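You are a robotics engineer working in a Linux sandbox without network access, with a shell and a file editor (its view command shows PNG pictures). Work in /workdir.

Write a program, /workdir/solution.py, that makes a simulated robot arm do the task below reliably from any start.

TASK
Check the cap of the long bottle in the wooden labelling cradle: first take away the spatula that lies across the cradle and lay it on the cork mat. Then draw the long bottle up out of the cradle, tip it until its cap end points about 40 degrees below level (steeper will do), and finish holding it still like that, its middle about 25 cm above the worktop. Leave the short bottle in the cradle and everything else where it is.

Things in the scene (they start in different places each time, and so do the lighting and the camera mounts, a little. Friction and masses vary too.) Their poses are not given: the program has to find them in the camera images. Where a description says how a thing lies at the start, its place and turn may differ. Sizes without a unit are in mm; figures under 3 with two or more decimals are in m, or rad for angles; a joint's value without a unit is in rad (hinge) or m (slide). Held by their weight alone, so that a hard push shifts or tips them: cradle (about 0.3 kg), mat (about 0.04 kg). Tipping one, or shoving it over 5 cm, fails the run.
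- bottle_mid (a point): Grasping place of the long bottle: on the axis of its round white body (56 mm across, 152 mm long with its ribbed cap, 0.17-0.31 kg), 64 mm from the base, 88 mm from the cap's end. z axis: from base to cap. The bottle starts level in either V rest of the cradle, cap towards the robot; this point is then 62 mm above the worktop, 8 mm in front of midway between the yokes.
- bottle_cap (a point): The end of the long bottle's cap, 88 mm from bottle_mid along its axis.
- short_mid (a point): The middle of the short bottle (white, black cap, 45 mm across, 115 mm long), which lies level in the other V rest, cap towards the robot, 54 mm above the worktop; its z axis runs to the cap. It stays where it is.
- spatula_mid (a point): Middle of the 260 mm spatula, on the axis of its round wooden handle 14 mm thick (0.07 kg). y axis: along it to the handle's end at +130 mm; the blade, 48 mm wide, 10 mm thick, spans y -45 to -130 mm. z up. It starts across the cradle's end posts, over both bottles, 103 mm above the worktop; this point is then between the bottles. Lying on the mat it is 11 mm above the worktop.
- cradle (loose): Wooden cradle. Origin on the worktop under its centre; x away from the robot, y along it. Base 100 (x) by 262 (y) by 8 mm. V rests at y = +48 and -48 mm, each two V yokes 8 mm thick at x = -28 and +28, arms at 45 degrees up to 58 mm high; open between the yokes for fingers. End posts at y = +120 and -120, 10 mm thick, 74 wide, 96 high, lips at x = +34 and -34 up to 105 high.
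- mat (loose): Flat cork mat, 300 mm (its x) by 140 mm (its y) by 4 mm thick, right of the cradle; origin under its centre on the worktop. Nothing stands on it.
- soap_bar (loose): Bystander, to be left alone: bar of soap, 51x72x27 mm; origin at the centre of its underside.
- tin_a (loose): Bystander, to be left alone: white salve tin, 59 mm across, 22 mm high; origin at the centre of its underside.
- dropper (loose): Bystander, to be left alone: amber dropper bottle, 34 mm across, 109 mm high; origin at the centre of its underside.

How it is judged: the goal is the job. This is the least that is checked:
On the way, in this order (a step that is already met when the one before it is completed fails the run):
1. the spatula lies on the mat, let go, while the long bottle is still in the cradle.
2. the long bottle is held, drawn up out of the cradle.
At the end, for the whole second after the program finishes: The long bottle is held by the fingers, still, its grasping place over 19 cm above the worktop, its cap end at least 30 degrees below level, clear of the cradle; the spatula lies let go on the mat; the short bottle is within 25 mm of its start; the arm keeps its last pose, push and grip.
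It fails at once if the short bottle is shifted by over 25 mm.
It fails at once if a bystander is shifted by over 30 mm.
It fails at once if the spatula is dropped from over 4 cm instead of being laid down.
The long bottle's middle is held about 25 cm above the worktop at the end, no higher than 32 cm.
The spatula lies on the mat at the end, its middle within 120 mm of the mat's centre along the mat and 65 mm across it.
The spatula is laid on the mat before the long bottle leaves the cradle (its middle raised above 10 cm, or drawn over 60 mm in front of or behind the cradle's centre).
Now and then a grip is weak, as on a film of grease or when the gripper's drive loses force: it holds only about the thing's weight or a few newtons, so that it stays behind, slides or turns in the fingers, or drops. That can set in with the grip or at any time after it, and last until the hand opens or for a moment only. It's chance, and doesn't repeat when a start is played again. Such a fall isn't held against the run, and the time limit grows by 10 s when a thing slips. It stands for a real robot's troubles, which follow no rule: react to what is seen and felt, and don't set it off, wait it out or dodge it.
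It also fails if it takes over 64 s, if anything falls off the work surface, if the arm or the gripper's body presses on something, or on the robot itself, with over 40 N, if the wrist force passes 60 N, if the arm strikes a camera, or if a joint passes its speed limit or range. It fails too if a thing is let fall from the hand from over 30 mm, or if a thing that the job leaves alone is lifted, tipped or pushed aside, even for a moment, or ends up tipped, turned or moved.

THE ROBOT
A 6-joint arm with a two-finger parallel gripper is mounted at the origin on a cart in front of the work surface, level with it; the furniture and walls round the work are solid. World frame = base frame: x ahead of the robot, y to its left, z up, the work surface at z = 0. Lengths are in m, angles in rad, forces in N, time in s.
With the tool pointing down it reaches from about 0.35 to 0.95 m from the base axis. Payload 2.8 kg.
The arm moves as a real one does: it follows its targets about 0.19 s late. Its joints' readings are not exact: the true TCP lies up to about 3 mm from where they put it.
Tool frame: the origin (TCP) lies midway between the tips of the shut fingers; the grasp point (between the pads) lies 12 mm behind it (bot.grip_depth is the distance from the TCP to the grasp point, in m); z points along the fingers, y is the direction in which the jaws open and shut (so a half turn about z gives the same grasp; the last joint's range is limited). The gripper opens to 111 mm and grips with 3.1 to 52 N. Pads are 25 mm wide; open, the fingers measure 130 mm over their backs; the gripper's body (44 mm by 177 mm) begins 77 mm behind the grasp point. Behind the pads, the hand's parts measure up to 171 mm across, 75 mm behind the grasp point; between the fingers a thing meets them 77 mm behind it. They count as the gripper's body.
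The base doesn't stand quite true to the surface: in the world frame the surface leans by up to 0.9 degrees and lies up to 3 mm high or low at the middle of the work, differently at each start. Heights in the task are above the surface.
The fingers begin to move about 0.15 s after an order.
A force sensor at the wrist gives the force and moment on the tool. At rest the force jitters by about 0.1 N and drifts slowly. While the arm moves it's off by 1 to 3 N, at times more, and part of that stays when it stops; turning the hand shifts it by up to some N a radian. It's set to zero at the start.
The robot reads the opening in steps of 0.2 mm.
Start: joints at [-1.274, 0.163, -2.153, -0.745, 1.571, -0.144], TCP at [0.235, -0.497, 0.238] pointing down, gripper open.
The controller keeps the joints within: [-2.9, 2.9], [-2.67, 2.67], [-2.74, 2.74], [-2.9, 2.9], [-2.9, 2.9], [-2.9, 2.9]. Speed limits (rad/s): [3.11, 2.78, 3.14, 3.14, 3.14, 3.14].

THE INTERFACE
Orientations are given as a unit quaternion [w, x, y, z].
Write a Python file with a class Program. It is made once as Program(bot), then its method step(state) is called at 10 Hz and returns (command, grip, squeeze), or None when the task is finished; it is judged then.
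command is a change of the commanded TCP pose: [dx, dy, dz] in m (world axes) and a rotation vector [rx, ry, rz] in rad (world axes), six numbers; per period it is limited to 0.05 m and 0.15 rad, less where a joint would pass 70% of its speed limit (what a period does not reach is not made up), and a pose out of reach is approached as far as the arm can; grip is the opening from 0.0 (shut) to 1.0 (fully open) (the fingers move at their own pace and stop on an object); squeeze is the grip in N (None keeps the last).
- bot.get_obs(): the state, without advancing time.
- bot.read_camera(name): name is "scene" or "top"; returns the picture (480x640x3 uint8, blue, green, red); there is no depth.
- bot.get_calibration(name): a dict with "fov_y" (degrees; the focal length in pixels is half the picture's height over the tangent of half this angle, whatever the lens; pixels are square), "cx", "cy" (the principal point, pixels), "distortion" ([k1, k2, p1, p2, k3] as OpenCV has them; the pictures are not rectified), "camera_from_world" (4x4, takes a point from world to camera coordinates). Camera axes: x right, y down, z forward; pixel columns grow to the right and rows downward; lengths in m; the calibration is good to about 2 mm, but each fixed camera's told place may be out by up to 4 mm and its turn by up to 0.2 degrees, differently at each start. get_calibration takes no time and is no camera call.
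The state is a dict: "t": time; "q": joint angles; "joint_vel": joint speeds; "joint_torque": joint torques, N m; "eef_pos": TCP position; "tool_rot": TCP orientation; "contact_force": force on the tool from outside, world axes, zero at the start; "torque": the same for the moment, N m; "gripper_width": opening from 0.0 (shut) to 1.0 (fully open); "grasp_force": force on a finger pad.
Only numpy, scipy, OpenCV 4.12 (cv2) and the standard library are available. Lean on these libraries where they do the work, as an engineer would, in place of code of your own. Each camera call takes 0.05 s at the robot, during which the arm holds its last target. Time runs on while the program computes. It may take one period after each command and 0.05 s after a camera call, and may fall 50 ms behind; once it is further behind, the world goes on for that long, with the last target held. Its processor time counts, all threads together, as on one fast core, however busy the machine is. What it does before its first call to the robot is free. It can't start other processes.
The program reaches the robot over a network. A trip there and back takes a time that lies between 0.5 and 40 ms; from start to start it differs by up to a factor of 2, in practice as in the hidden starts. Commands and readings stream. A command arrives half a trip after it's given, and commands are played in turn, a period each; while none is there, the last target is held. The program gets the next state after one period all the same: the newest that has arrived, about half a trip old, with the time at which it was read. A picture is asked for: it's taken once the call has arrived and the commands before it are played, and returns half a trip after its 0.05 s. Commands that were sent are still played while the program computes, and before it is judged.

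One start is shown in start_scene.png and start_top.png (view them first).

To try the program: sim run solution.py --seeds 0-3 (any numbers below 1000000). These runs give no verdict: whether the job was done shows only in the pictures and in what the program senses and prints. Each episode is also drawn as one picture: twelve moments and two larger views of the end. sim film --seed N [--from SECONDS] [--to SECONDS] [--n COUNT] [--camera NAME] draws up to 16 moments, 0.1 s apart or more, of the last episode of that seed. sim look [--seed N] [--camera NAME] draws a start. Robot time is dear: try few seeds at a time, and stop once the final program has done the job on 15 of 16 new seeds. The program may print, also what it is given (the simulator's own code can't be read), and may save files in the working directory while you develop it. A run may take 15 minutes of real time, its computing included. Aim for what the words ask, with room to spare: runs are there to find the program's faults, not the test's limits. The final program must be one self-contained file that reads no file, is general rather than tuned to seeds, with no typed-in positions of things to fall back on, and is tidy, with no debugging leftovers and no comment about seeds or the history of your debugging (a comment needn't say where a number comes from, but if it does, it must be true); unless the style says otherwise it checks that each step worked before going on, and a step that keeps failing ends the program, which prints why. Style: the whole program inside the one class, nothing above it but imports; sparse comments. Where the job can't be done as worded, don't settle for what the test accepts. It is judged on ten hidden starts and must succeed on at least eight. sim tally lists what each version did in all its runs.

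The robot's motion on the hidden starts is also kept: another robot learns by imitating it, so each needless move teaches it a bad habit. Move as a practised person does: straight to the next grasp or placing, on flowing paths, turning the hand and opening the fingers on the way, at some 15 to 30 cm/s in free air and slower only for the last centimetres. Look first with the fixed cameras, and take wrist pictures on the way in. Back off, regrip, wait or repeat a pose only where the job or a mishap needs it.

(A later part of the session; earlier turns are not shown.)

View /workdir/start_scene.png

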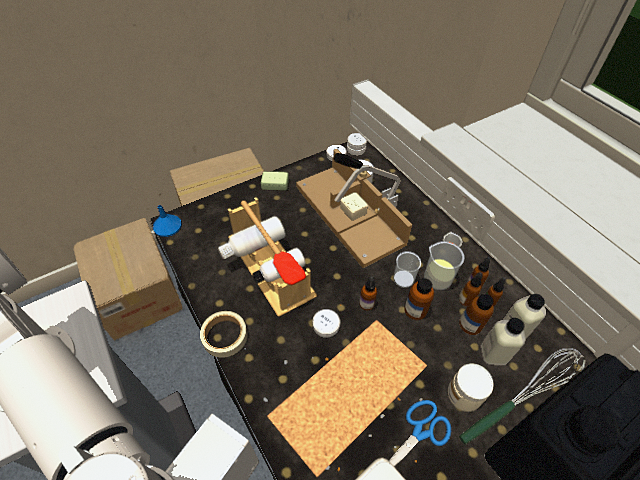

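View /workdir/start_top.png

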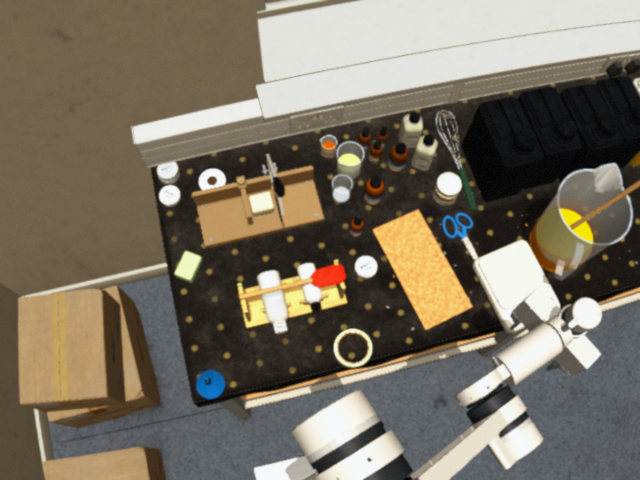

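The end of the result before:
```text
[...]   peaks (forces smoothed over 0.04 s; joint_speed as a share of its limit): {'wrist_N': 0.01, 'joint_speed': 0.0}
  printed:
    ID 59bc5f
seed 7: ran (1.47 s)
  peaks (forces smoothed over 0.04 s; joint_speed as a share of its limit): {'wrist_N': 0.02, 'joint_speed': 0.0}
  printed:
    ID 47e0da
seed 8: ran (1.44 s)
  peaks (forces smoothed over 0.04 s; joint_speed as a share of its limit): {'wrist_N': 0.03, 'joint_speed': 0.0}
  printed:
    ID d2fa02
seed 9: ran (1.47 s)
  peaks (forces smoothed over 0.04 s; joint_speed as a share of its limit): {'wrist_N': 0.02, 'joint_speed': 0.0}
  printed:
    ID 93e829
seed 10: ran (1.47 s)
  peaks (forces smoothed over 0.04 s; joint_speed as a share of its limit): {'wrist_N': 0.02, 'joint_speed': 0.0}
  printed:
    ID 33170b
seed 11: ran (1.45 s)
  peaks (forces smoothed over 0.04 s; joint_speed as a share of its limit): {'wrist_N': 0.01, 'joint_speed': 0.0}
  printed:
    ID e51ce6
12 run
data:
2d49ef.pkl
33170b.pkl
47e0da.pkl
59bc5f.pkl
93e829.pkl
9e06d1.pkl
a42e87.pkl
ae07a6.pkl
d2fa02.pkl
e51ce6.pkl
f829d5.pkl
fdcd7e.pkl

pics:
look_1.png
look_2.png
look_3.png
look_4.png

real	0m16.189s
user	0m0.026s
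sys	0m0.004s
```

```bash
cd /workdir; i=0; for h in fdcd7e 2d49ef 9e06d1 f829d5 a42e87 ae07a6 59bc5f 47e0da d2fa02 93e829 33170b e51ce6; do mv data/$h.pkl data/s$i.pkl; i=$((i+1)); done
cat > v.py <<'E'
import pickle,cv2,numpy as np
np.set_printoptions(precision=4,suppress=True,linewidth=150)
D=[pickle.load(open(f'data/s{i}.pkl','rb')) for i in range(12)]
print(D[0]['st'],D[0]['gd'])
for d in D[:3]:
  for c in('scene','top'):
    k=d[c+'_cal'];print(c,k); T=np.array(k['camera_from_world']);print(np.linalg.inv(T)[:3,3])
def crop(d,c):
    return d[c][120:440,140:520] if c=='top' else d[c][160:480,130:510]
for c in('scene','top'):
    cv2.imwrite(f'pics/all_{c}.png',np.vstack([np.hstack([crop(D[r*4+j],c) for j in range(4)]) for r in range(3)]))
E
python3 v.py
```

View /workdir/pics/all_top.png

View /workdir/pics/all_scene.png

```text
{'t': 0.0, 'q': array([-1.2744,  0.1631, -2.1538, -0.7445,  1.5708, -0.1445]), 'joint_vel': array([ 0.0016, -0.0007, -0.0033, -0.0011, -0.0028, -0.    ]), 'joint_torque': array([ -0.1032, -22.6438,  16.734 ,  -4.3736,   0.0018,   0.0017]), 'eef_pos': array([ 0.2345, -0.497 ,  0.2379]), 'tool_rot': array([-0.0005,  0.8446, -0.5354, -0.0006]), 'contact_force': array([0., 0., 0.]), 'torque': array([-0.0001, -0.0012,  0.0007]), 'grasp_force': 0.0, 'gripper_width': 0.9998377793799567} 0.0115
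scene {'fov_y': 58.95676427229891, 'cx': 322.7663264607993, 'cy': 237.29609696671864, 'distortion': array([-0.0456,  0.    ,  0.    ,  0.    ,  0.    ]), 'camera_from_world': array([[ 0.8327, -0.5531, -0.0259, -0.5814],
       [-0.4403, -0.6329, -0.6368,  0.2613],
       [ 0.3358,  0.5417, -0.7706,  0.8338],
       [ 0.    ,  0.    ,  0.    ,  1.    ]])}
[ 0.3191 -0.6079  0.7938]
top {'fov_y': 41.889498093001876, 'cx': 311.78020043362875, 'cy': 235.05660579454997, 'distortion': array([-0.222,  0.   ,  0.   ,  0.   ,  0.   ]), 'camera_from_world': array([[-0.2406, -0.9706, -0.0057,  0.0759],
       [-0.9091,  0.2274, -0.3489,  0.6446],
       [ 0.3399, -0.0788, -0.9371,  1.393 ],
       [ 0.    ,  0.    ,  0.    ,  1.    ]])}
[0.1308 0.0367 1.5308]
scene {'fov_y': 58.95676427229891, 'cx': 322.7663264607993, 'cy': 237.29609696671864, 'distortion': array([-0.0456,  0.    ,  0.    ,  0.    ,  0.    ]), 'camera_from_world': array([[ 0.8312, -0.5558, -0.012 , -0.6003],
       [-0.4363, -0.6388, -0.6337,  0.2873],
       [ 0.3445,  0.532 , -0.7735,  0.8133],
       [ 0.    ,  0.    ,  0.    ,  1.    ]])}
[ 0.3442 -0.5828  0.8039]
top {'fov_y': 41.889498093001876, 'cx': 311.78020043362875, 'cy': 235.05660579454997, 'distortion': array([-0.222,  0.   ,  0.   ,  0.   ,  0.   ]), 'camera_from_world': array([[-0.2973, -0.9548, -0.0037,  0.0883],
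       [-0.9034,  0.2826, -0.3225,  0.6192],
       [ 0.309 , -0.0925, -0.9466,  1.4049],
       [ 0.    ,  0.    ,  0.    ,  1.    ]])}
[0.1516 0.0393 1.5299]
scene {'fov_y': 58.95676427229891, 'cx': 322.7663264607993, 'cy': 237.29609696671864, 'distortion': array([-0.0456,  0.    ,  0.    ,  0.    ,  0.    ]), 'camera_from_world': array([[ 0.8382, -0.5454, -0.0004, -0.5953],
       [-0.4207, -0.6461, -0.6369,  0.2454],
       [ 0.3471,  0.534 , -0.7709,  0.834 ],
       [ 0.    ,  0.    ,  0.    ,  1.    ]])}
[ 0.3128 -0.6115  0.7991]
top {'fov_y': 41.889498093001876, 'cx': 311.78020043362875, 'cy': 235.05660579454997, 'distortion': array([-0.222,  0.   ,  0.   ,  0.   ,  0.   ]), 'camera_from_world': array([[-0.2675, -0.9633, -0.0222,  0.0794],
       [-0.903 ,  0.2587, -0.3431,  0.6298],
       [ 0.3362, -0.0718, -0.939 ,  1.4184],
       [ 0.    ,  0.    ,  0.    ,  1.    ]])}
[0.1131 0.0154 1.5498]
```

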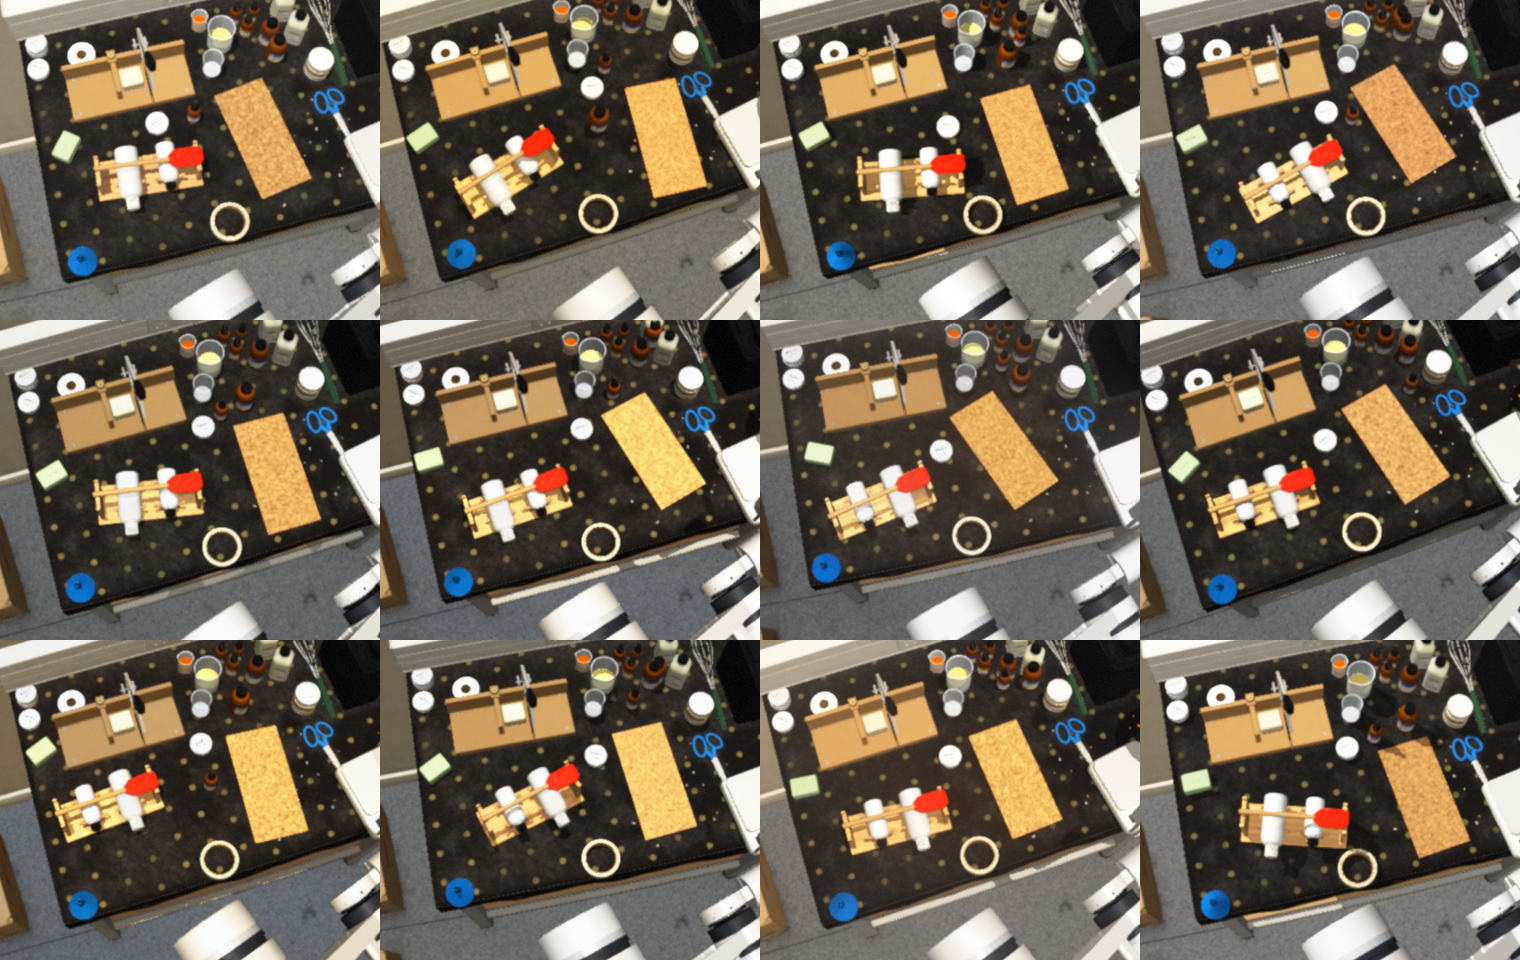

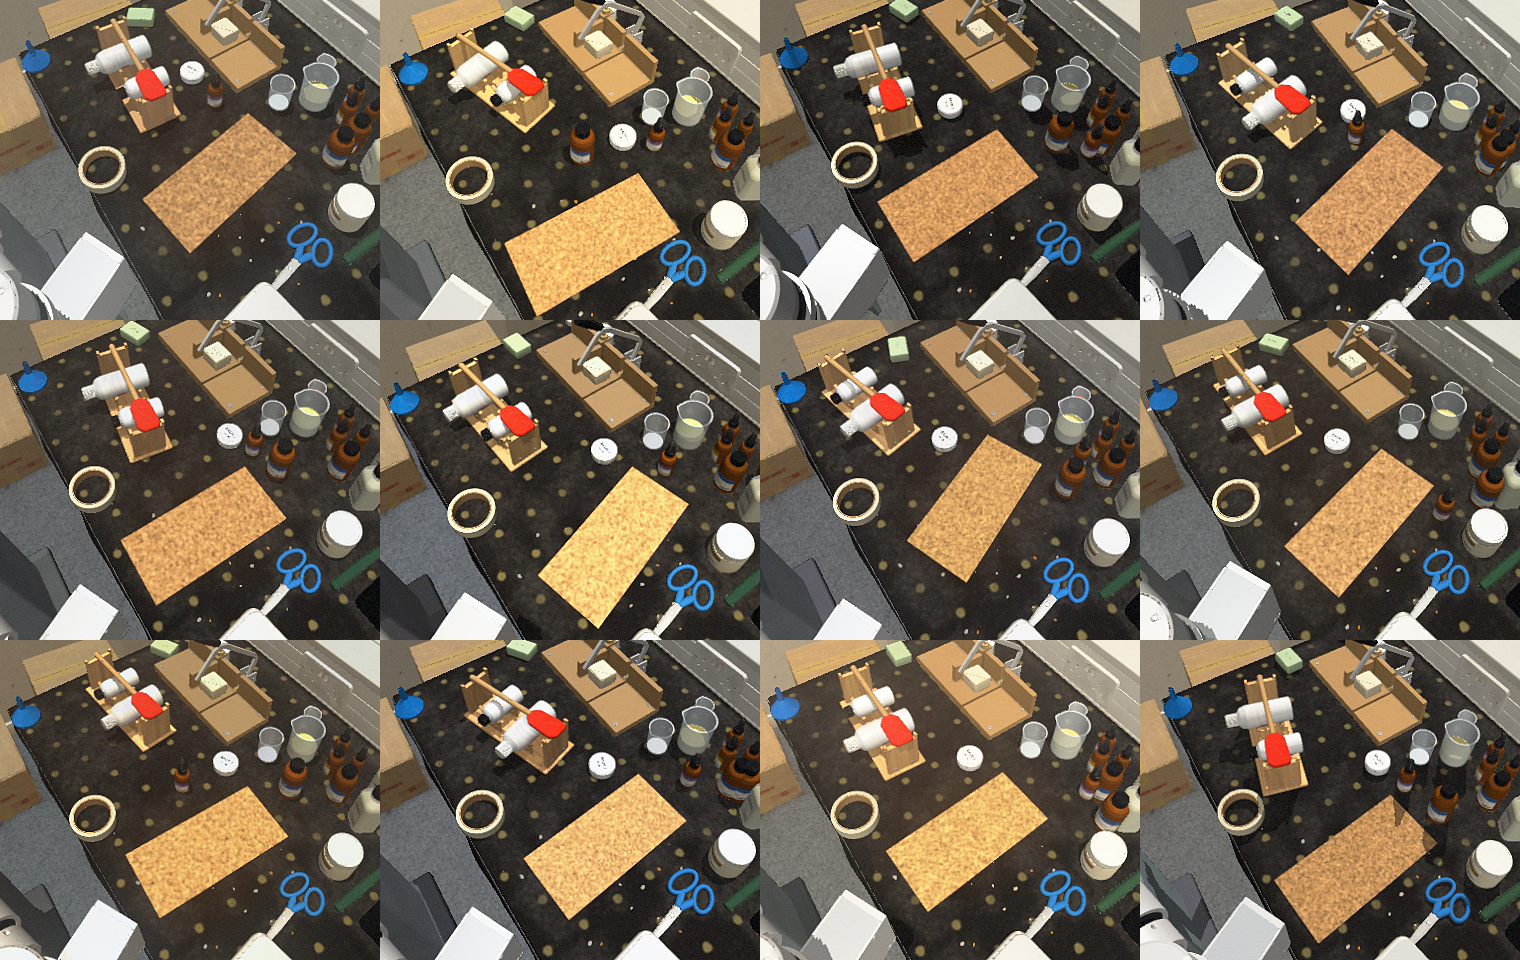

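```bash
cd /workdir; cat > lib.py <<'E'
import pickle,cv2,numpy as np
np.set_printoptions(precision=4,suppress=True,linewidth=150)
def load(i): return pickle.load(open(f'data/s{i}.pkl','rb'))
def proj(cal,P):
    T=np.array(cal['camera_from_world']);f=240/np.tan(np.radians(cal['fov_y'])/2)
    p=P@T[:3,:3].T+T[:3,3]; u=p[...,:2]/p[...,2:]; r2=(u**2).sum(-1,keepdims=True)
    return u*(1+cal['distortion'][0]*r2)*f+[cal['cx'],cal['cy']]
def ortho(d,c,z,x0,x1,y0,y1,res):
    xs=np.arange(x1,x0,-res);ys=np.arange(y1,y0,-res)
    X,Y=np.meshgrid(xs,ys,indexing='ij')
    uv=proj(d[c+'_cal'],np.stack([X,Y,X*0+z],-1)).astype(np.float32)
    return cv2.remap(d[c],uv[...,0],uv[...,1],cv2.INTER_CUBIC)
def grid(im,x1,y1,res,step=.1):
    im=im.copy()
    for v in np.arange(-1,1.5,step):
        r=int(round((x1-v)/res));c=int(round((y1-v)/res))
        cv2.line(im,(0,r),(im.shape[1],r),(0,255,0),1);cv2.putText(im,'%.1f'%v,(0,r),0,.4,(0,255,255))
        cv2.line(im,(c,0),(c,im.shape[0]),(0,255,0),1);cv2.putText(im,'%.1f'%v,(c,12),0,.4,(0,255,255))
    return im
E
cat > v.py <<'E'
from lib import *
d=load(0)
cv2.imwrite('pics/o.png',grid(ortho(d,'top',0,.1,1.1,-.9,.6,.001),1.1,.6,.001))
rows=[]
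for i in (0,3,6):
  d=load(i)
  rows.append(np.hstack([ortho(d,c,.103,.35,.65,-.1,.3,.0007) for c in('top','scene')]))
cv2.imwrite('pics/o2.png',np.vstack(rows))
E
python3 v.py
```

View /workdir/pics/o.png

View /workdir/pics/o2.png

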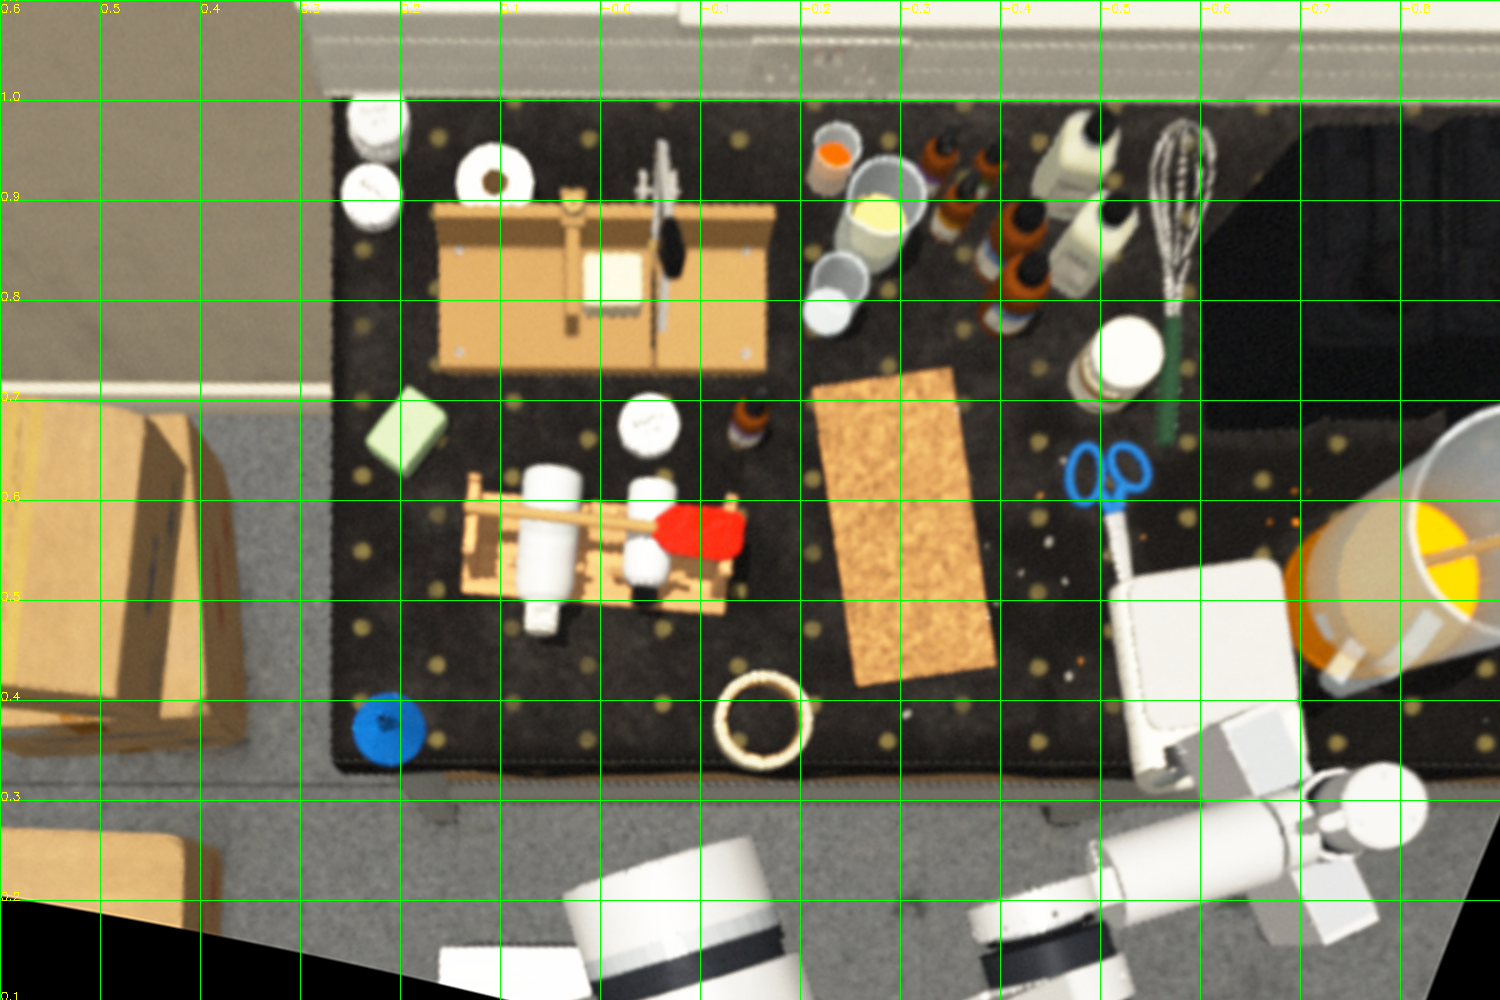

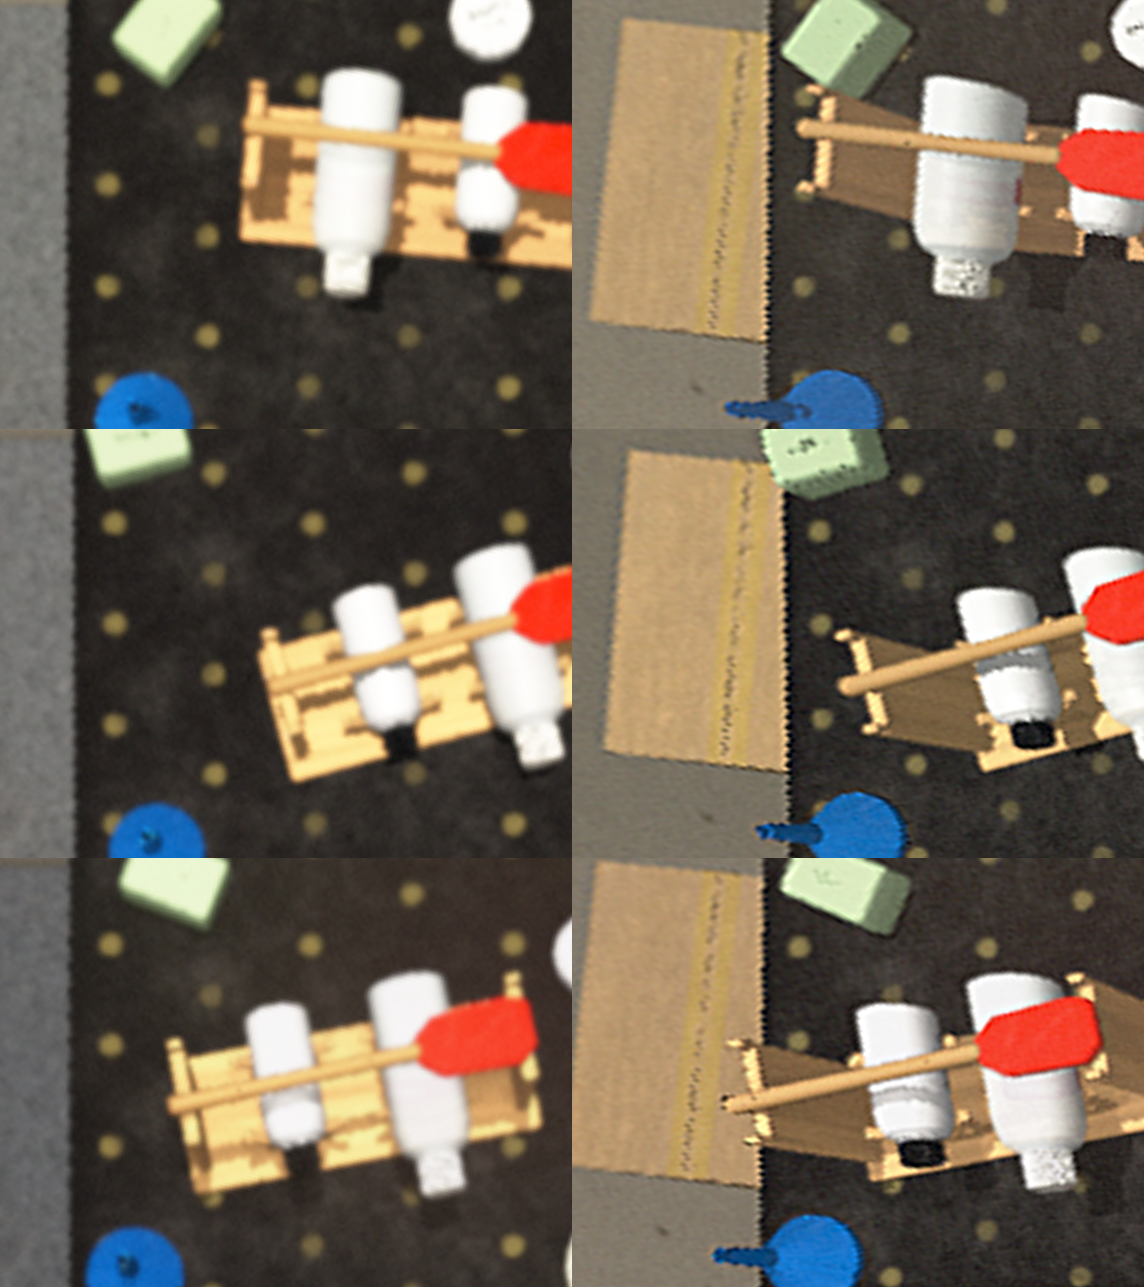

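```bash
cd /workdir; cat > v.py <<'E'
from lib import *
rows=[]
for i in (0,11):
  d=load(i)
  rows.append(np.hstack([grid(ortho(d,c,z,.42,.64,-.2,.16,.0005),.64,.16,.0005,.02) if 0 else ortho(d,c,z,.41,.65,-.2,.16,.0005) for c,z in(('top',.062),('scene',.106))]))
cv2.imwrite('pics/o2.png',np.vstack(rows))
def feats(im):
    b,g,r=im.astype(np.float32).transpose(2,0,1)
    return [np.clip(x,0,255).astype(np.uint8) for x in (r-2*g+b+40, 1.5*(r-b), 2*b-r)]
rows=[]
for i in (1,6):
  for c in('top','scene'):
    d=load(i);im=d[c][160:400,150:490]
    rows.append(np.hstack([im]+[cv2.cvtColor(f,8) for f in feats(im)]))
cv2.imwrite('pics/o.png',np.vstack(rows))
E
python3 v.py
```

View /workdir/pics/o2.png

View /workdir/pics/o.png

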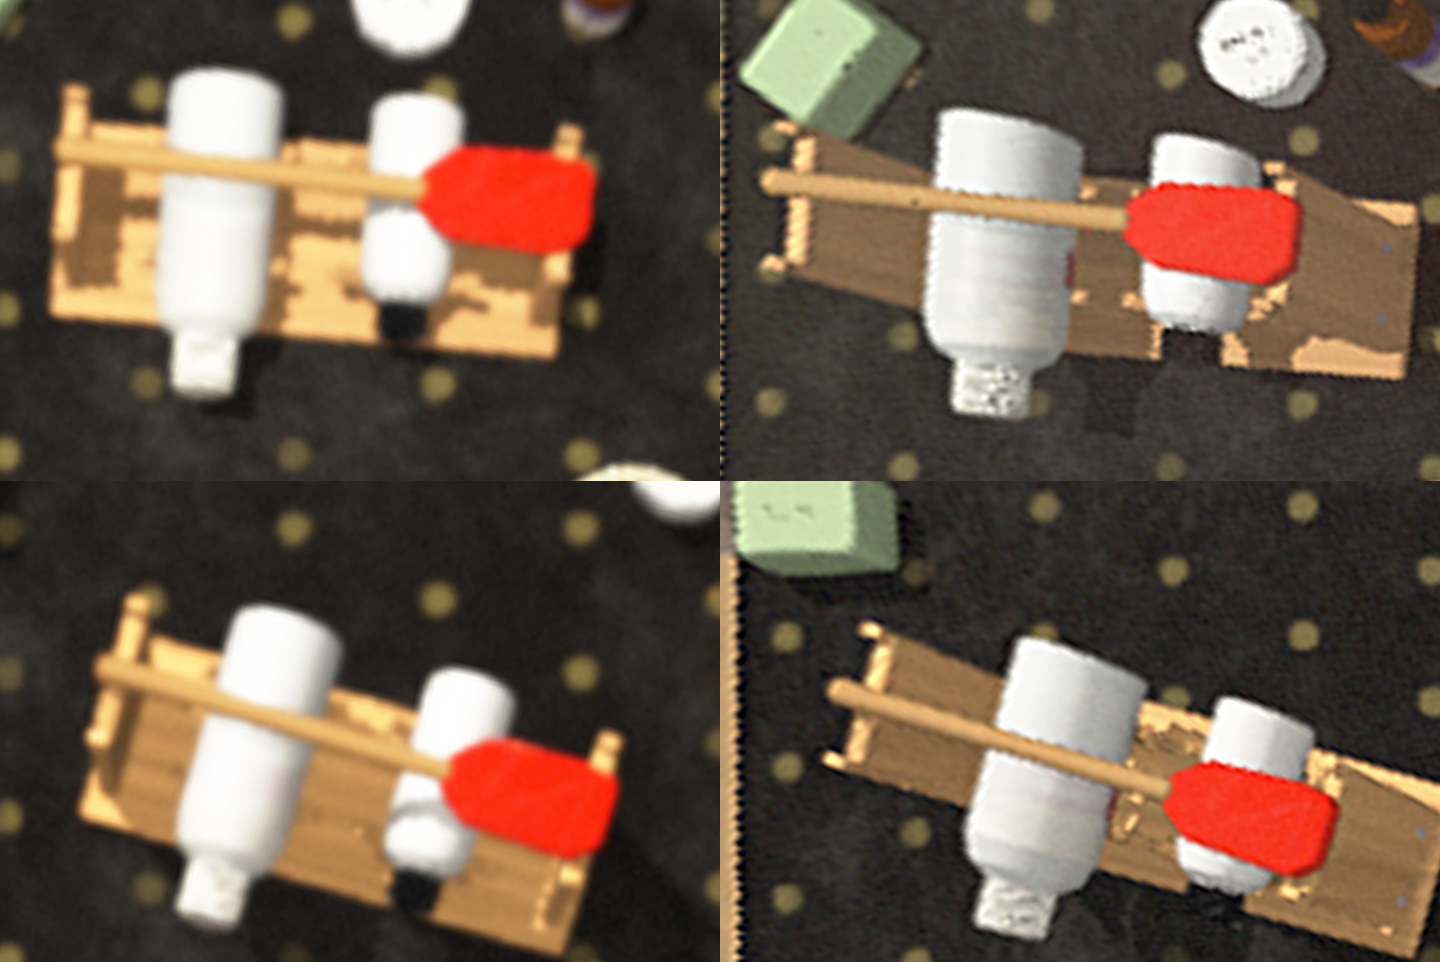

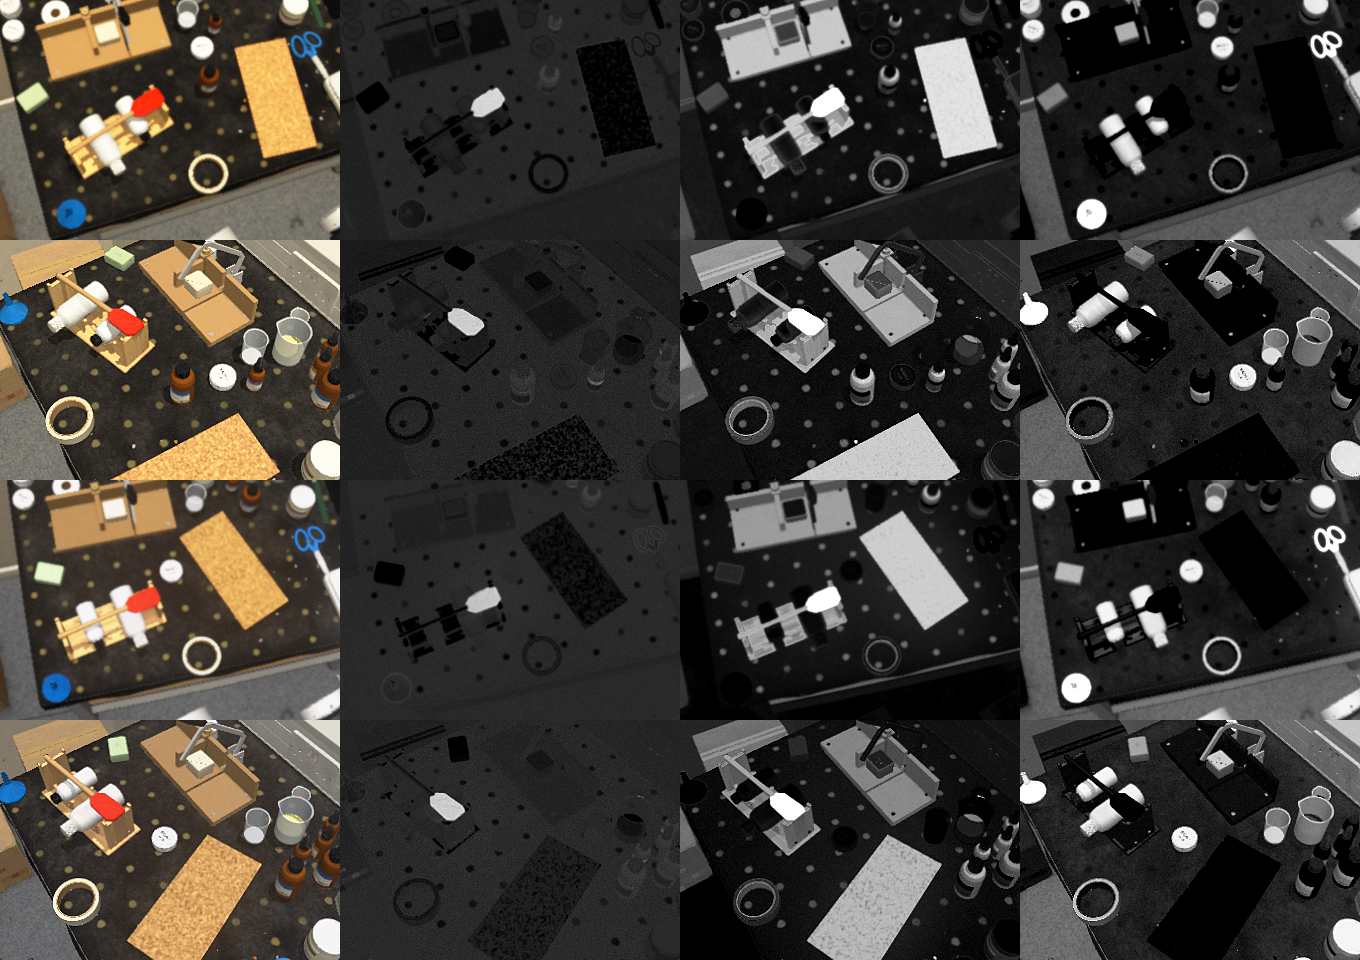

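```bash
cd /workdir; cat > per.py <<'E'
import cv2
import numpy as np
from scipy.optimize import least_squares
from scipy.spatial.transform import Rotation as Rot


class Eyes:
    CAMERAS = ("top", "scene")
    AREA = (0.30, 0.96, -0.62, 0.30)
    CELL = 0.004
    def __init__(self, bot):
        cv2.setNumThreads(1)
        self.bot = bot
        def turned(*profile):
            a = np.linspace(0, 2 * np.pi, 20, endpoint=False)
            return np.array([(x, r * np.cos(t), r * np.sin(t)) for x, r in profile for t in a])
        def slab(half, *outline):
            return np.array([(x, s * y, z) for x, y in outline for s in (-1, 1) for z in (-half, half)])
        self.shapes = {
            "spatula": [("red", slab(0.004, (-0.045, 0.008), (-0.064, 0.023), (-0.119, 0.024), (-0.130, 0.015))),
                        ("warm", turned((-0.045, 0.007), (0.130, 0.007)))],
            "bottle": [("white", turned((-0.064, 0.025), (-0.060, 0.028), (0.048, 0.028), (0.057, 0.023), (0.062, 0.015))),
                       ("white", turned((0.060, 0.015), (0.088, 0.015)))],
            "mat": [("warm", slab(0.002, (-0.15, 0.07), (0.15, 0.07)))]}
        self.lens, self.matrix, self.shift = {}, {}, {}
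        for cam in self.CAMERAS:
            c = bot.get_calibration(cam)
            f = 240 / np.tan(np.radians(c["fov_y"]) / 2)
            k = np.array([[f, 0, c["cx"]], [0, f, c["cy"]], [0, 0, 1]])
            self.lens[cam] = cv2.initUndistortRectifyMap(k, np.array(c["distortion"], float), None, k, (640, 480), cv2.CV_16SC2)
            self.matrix[cam] = k @ np.array(c["camera_from_world"])[:3]
            self.shift[cam] = np.zeros(2)

    def look(self):
        self.views = {}
        for cam in self.CAMERAS:
            b, g, r = cv2.split(cv2.remap(self.bot.read_camera(cam), *self.lens[cam], cv2.INTER_LINEAR).astype(np.float32))
            self.views[cam] = {"red": np.clip((r - 2 * g + b - 30) / 150, 0, 1),
                               "warm": np.clip((r - b - 15) / 110, 0, 1),
                               "white": np.clip((np.minimum(g, b) - np.abs(r - b) - 50) / 130, 0, 1)}

    def project(self, cam, points):
        p = points @ self.matrix[cam][:, :3].T + self.matrix[cam][:, 3]
        return p[:, :2] / p[:, 2:] + self.shift[cam]

    def placed(self, pose, points):
        return Rot.from_euler("ZYX", pose[3:6]).apply(points) + pose[:3]

    def plan_view(self, cam, colour, z):
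        x0, x1, y0, y1 = self.AREA
        h = self.matrix[cam] @ np.array([[self.CELL, 0, x0], [0, self.CELL, y0], [0, 0, z], [0, 0, 1]])
        h[:2] += np.outer(self.shift[cam], h[2])
        size = int((x1 - x0) / self.CELL), int((y1 - y0) / self.CELL)
        return cv2.warpPerspective(self.views[cam][colour], h, size, flags=cv2.INTER_LINEAR | cv2.WARP_INVERSE_MAP)

    def search(self, name, z, turn=2*np.pi):
        parts = self.shapes[name]
        plans = {c: np.mean([self.plan_view(cam, c, z) for cam in self.CAMERAS], 0) for c in {c for c, _ in parts}}
        n = int(max(np.abs(p).max() for _, p in parts) / self.CELL) + 7
        best = (-np.inf, None)
        for yaw in np.arange(0, turn, np.radians(10)):
            score = 0
            for colour, plan in plans.items():
                inside = np.zeros((2 * n + 1, 2 * n + 1), np.uint8)
                for c, points in parts:
                    if c == colour:
                        xy = self.placed([0, 0, 0, yaw, 0, 0], points)[:, :2] / self.CELL + n
                        cv2.fillConvexPoly(inside, cv2.convexHull(np.rint(xy).astype(np.int32)), 1)
                rim = cv2.dilate(inside, np.ones((7, 7), np.uint8)) - inside
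                score = score + cv2.filter2D(plan, -1, inside / inside.sum() - rim / rim.sum(), borderType=cv2.BORDER_CONSTANT)
            _, top, _, (i, j) = cv2.minMaxLoc(score)
            if top > best[0]:
                best = top, np.array([self.AREA[0] + i * self.CELL, self.AREA[2] + j * self.CELL, z, yaw, 0, 0])
        self.sc=best[0]
        return best[1]

    def edges(self, name, pose, cam, reach):
        parts = self.shapes[name]
        pixels = [self.project(cam, self.placed(pose, p)).astype(np.float32) for _, p in parts]
        hulls = [cv2.convexHull(p, returnPoints=False).ravel() for p in pixels]
        steps = np.arange(-reach - 1, reach + 1.1, 0.5)
        found, tried = [], 0
        for k, (colour, points) in enumerate(parts):
            ring = np.append(hulls[k], hulls[k][0])
            side = np.diff(pixels[k][ring], axis=0)
            arc = np.r_[0, np.cumsum(np.linalg.norm(side, axis=1))]
            s = np.linspace(0, arc[-1], 50, endpoint=False)
            i = np.searchsorted(arc, s, "right") - 1
            length = np.diff(arc)[i, None]
            share = (s - arc[i])[:, None] / length
            model = points[ring[i]] * (1 - share) + points[ring[i + 1]] * share
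            uv = pixels[k][ring[i]] + side[i] * share
            normal = side[i][:, ::-1] * [1, -1] / length
            bare = np.array([all(cv2.pointPolygonTest(pixels[j][hulls[j]], tuple(map(float, p)), True) < -1
                                 for j in range(len(parts)) if j != k) for p in uv])
            rays = (uv[:, None] + steps[:, None] * normal[:, None]).astype(np.float32)
            profile = cv2.remap(self.views[cam][colour], rays, None, cv2.INTER_LINEAR)
            fall = profile[:, :-4] - profile[:, 4:]
            peak = fall.max(1)
            near = np.abs(steps[2:-2] - steps[2:-2][fall.argmax(1), None]) <= 1
            weight = np.clip(fall, 1e-6, None) ** 2 * near
            offset = (weight * steps[2:-2]).sum(1) / weight.sum(1)
            good = bare & (peak > 0.2)
            tried += bare.sum()
            found.append(np.c_[model, uv + offset[:, None] * normal, normal][good])
        return np.vstack(found), tried

    def fit(self, name, guess, spread, slack=0.3):
        x = np.r_[guess, np.zeros(4)]
        start, sigma = x.copy(), np.r_[spread, [slack] * 4]
        def misses(x):
            return [((self.project(cam, self.placed(x, e[:, :3])) + d - e[:, 3:5]) * e[:, 5:]).sum(1)
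                    for cam, (e, _), d in zip(self.CAMERAS, edges, x[6:].reshape(2, 2))]
        def residuals(u):
            m = np.concatenate(misses(start + u * sigma))
            return np.r_[0.7 * m / (1 + (2 * m / reach) ** 2) ** 0.25, u]
        for reach in (7, 5, 3, 2):
            edges = [self.edges(name, x, cam, reach) for cam in self.CAMERAS]
            x = start + sigma * least_squares(residuals, (x - start) / sigma, method="lm", ftol=1e-3, diff_step=None).x
        support = [np.sum(np.abs(m) < 1.2) / max(n, 1) for m, (_, n) in zip(misses(x), edges)]
        self.dbg=edges
        return x[:6], np.array(support), x[6:].reshape(2, 2)
E
cat > v.py <<'E'
from lib import *
from per import *
import time
class B:
    def __init__(s,d): s.d=d
    def get_calibration(s,c): return s.d[c+'_cal']
    def read_camera(s,c): return s.d[c]
tiles=[]
for i in range(12):
    d=load(i);e=Eyes(B(d));t=time.process_time();e.look();ps={}
    for n,z in(('spatula',.103),('bottle',.062),('mat',.002)):
        t0=time.process_time();g=e.search(n,z,np.pi if n=='mat' else 2*np.pi);t1=time.process_time()
        p,s,sh=e.fit(n,g,[.05,.05,.002,.3,.01,.02],1.3)
        print(i,n,'%.2f'%e.sc,p,s,sh.ravel().round(1),'%.3f %.3f'%(t1-t0,time.process_time()-t1));ps[n]=(p,sh)
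    sp,bo=ps['spatula'][0],ps['bottle'][0]
    print('   rel',Rot.from_euler('z',bo[3]).inv().apply(sp[:3]-bo[:3]),np.degrees(sp[3]-bo[3]))
    for k,c in enumerate(e.CAMERAS):
        im=cv2.remap(d[c],*e.lens[c],1);S=4
        im=cv2.resize(im,None,fx=S,fy=S,interpolation=cv2.INTER_CUBIC)
        for n,(p,sh) in ps.items():
            for _,pts in e.shapes[n]:
                uv=(e.project(c,e.placed(p,pts))+sh[k]+.5)*S-.5
                cv2.polylines(im,[cv2.convexHull(np.rint(uv).astype(np.int32))],True,(0,255,0),1)
        u,v=(e.project(c,sp[None,:3])[0]*S).astype(int)
        tiles.append(im[v-170:v+230,u-250:u+250])
cv2.imwrite('pics/o.png',np.vstack([np.hstack(tiles[r*4:r*4+4]) for r in (0,1,4)]))
E
OMP_NUM_THREADS=1 python3 v.py
```

View /workdir/pics/o.png

```text
0 spatula 1.03 [0.548  0.0026 0.103  1.4545 0.0042 0.0044] [0.6774 0.9667] [ 1.1 -0.9 -1.1 -0.2] 0.138 0.019
0 bottle 0.58 [ 0.542   0.055   0.0624  3.0599 -0.0015  0.0008] [0.974  0.9615] [ 0.8 -1.2 -1.5 -0.5] 0.067 0.019
0 mat 0.80 [ 0.57   -0.3011  0.0025  0.1486 -0.0007 -0.0047] [1. 1.] [ 0.3 -1.  -0.6  0. ] 0.038 0.013
   rel [-0.0103  0.0517  0.0406] -91.97711012906062
1 spatula 0.92 [0.5409 0.039  0.1017 1.8483 0.0015 0.0106] [0.7634 0.8571] [0.  1.2 1.1 0.4] 0.142 0.020
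1 bottle 0.67 [ 0.5206  0.0844  0.0602  3.4104 -0.001   0.    ] [0.8831 0.8667] [0.2 1.1 0.6 0.4] 0.067 0.020
1 mat 0.77 [ 0.514  -0.3728  0.0019  3.0521 -0.0002  0.0085] [0.98 1.  ] [-0.7  1.3  1.   0.2] 0.038 0.015
   rel [-0.0076  0.0491  0.0415] -89.49906144723073
2 spatula 1.06 [ 0.5155 -0.0085  0.1025  1.387   0.0055  0.0028] [0.7849 0.9451] [ 0.6 -1.1 -1.1  0.4] 0.134 0.018
2 bottle 0.62 [0.5182 0.0436 0.0615 2.9548 0.0021 0.0044] [0.8701 0.9114] [ 0.1 -1.4 -1.5  0.5] 0.065 0.019
2 mat 0.89 [ 0.5261 -0.3088  0.0018  0.0212 -0.001  -0.0173] [1.   0.98] [ 0.3 -1.1 -0.7  0.7] 0.037 0.013
   rel [-0.007   0.0517  0.0411] -89.83044816612933
3 spatula 0.93 [ 0.5044 -0.0122  0.102   1.8431  0.0035  0.0122] [0.7419 0.8152] [ 0.6  0.1 -0.   0.2] 0.145 0.020
3 bottle 0.61 [ 0.5144 -0.0601  0.0608  3.4078  0.0011 -0.002 ] [0.8816 0.7143] [ 0.4  0.4 -0.   0.2] 0.068 0.018
3 mat 0.77 [ 0.5912 -0.3243  0.0014  0.2754 -0.0015 -0.0146] [1.   0.98] [ 0.9 -0.  -0.1  0.2] 0.039 0.014
   rel [-0.0029 -0.0488  0.0412] -89.65082099380126
4 spatula 1.12 [ 0.5462 -0.0088  0.1025  1.4109  0.0041  0.0033] [0.7527 0.9674] [ 1.1  0.4 -0.1 -0.4] 0.138 0.017
4 bottle 0.69 [ 0.5429  0.0401  0.0618  2.9612 -0.0012  0.003 ] [0.961  0.9494] [ 0.7 -0.2 -0.6 -0.5] 0.061 0.016
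4 mat 0.90 [ 0.5188 -0.3397  0.0028 -0.0216 -0.0029 -0.0082] [1. 1.] [ 0.6  0.6  0.5 -0.7] 0.037 0.013
   rel [-0.012   0.0475  0.0407] -88.82188467492864
5 spatula 0.93 [0.5255 0.0235 0.1022 1.6654 0.0034 0.0096] [0.7742 0.8587] [ 0.7  0.7  0.2 -0.1] 0.145 0.017
5 bottle 0.66 [ 0.5151  0.0749  0.0609  3.2195 -0.0003  0.0036] [0.9221 0.8831] [ 0.9  0.4 -0.3 -0.3] 0.066 0.019
5 mat 0.76 [ 0.5748 -0.3543  0.0015  0.256   0.0003 -0.0061] [0.98 0.98] [0.1 1.2 0.7 0.2] 0.038 0.013
   rel [-0.0064  0.052   0.0413] -89.04310554482666
6 spatula 0.97 [0.5058 0.0578 0.1029 1.7855 0.005  0.0104] [0.7204 0.8   ] [ 1.3 -0.  -0.5 -0.8] 0.135 0.017
6 bottle 0.54 [ 0.5135  0.0089  0.0619  3.3297 -0.0026 -0.0006] [0.8961 0.8571] [ 1.4 -0.1 -0.8 -0.8] 0.064 0.017
6 mat 0.83 [ 0.5864 -0.2817  0.0027  0.3715  0.0019 -0.0049] [1. 1.] [ 1.  -0.3 -0.3 -0.5] 0.034 0.014
   rel [-0.0016 -0.0495  0.041 ] -88.4794426055555
7 spatula 1.05 [0.5334 0.0438 0.1025 1.5685 0.0038 0.0083] [0.6989 0.9011] [ 0.5 -0.7 -0.6  0.3] 0.146 0.018
7 bottle 0.57 [ 0.5309 -0.0019  0.0611  3.1419 -0.0007  0.0011] [0.8701 0.8052] [ 0.3 -0.8 -1.   0.4] 0.064 0.020
7 mat 0.86 [ 0.5708 -0.3222  0.0017  0.2008 -0.0023 -0.009 ] [1.   0.98] [-0.4 -1.  -0.4  0.9] 0.039 0.014
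   rel [-0.0024 -0.0457  0.0413] -90.15004901306781
8 spatula 1.01 [0.5918 0.0798 0.1024 1.6153 0.0061 0.0131] [0.7097 0.9121] [ 0.8  0.8  0.3 -0.3] 0.138 0.018
8 bottle 0.55 [ 0.5938  0.0335  0.061   3.2078 -0.0022  0.0007] [0.7662 0.7532] [ 0.8  0.8  0.1 -0.4] 0.061 0.018
8 mat 0.81 [ 0.5385 -0.3233  0.0024 -0.0683 -0.002  -0.0125] [1. 1.] [ 0.9  0.8  0.6 -0.6] 0.036 0.016
   rel [-0.0011 -0.0464  0.0414] -91.24431500143899
9 spatula 1.02 [ 0.5504 -0.0053  0.1025  1.8749  0.0044  0.0117] [0.6344 0.913 ] [ 0.7 -1.3 -1.2  0.6] 0.149 0.018
9 bottle 0.60 [ 0.5597 -0.0505  0.0614  3.4294 -0.0042 -0.0003] [0.8831 0.8421] [ 1.  -0.8 -1.2 -0. ] 0.067 0.019
9 mat 0.81 [ 0.5581 -0.335   0.0028  0.0659  0.0001 -0.0109] [1. 1.] [ 0.3 -1.6 -1.   0.2] 0.038 0.014
   rel [-0.0039 -0.046   0.0411] -89.06395791634179
10 spatula 0.98 [0.5329 0.0157 0.1028 1.5275 0.0028 0.0064] [0.7097 0.8571] [ 1.3  0.2 -0.2 -0.8] 0.143 0.019
10 bottle 0.54 [ 0.5202 -0.0304  0.0618  3.0792 -0.0015 -0.0001] [0.8571 0.8462] [ 1.1 -0.3 -0.8 -0.7] 0.061 0.017
10 mat 0.85 [ 0.548  -0.3114  0.0029  0.047   0.0003 -0.0019] [1. 1.] [ 0.3  0.2  0.2 -0.5] 0.036 0.014
   rel [-0.0098 -0.0468  0.041 ] -88.90562286859735
11 spatula 1.03 [ 0.5103 -0.0149  0.1016  1.2704  0.0054  0.0007] [0.7742 0.8571] [0.3 0.6 0.3 0.5] 0.144 0.020
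11 bottle 0.67 [0.5187 0.0326 0.0605 2.8659 0.0032 0.0029] [0.9474 0.9367] [-0.3  0.1 -0.1  0.9] 0.063 0.020
11 mat 0.75 [ 0.5193 -0.3528  0.0009  0.0954  0.0017 -0.0139] [1. 1.] [0.4 0.7 0.4 0.5] 0.037 0.013
   rel [-0.0048  0.048   0.0411] -91.41228455735616
```

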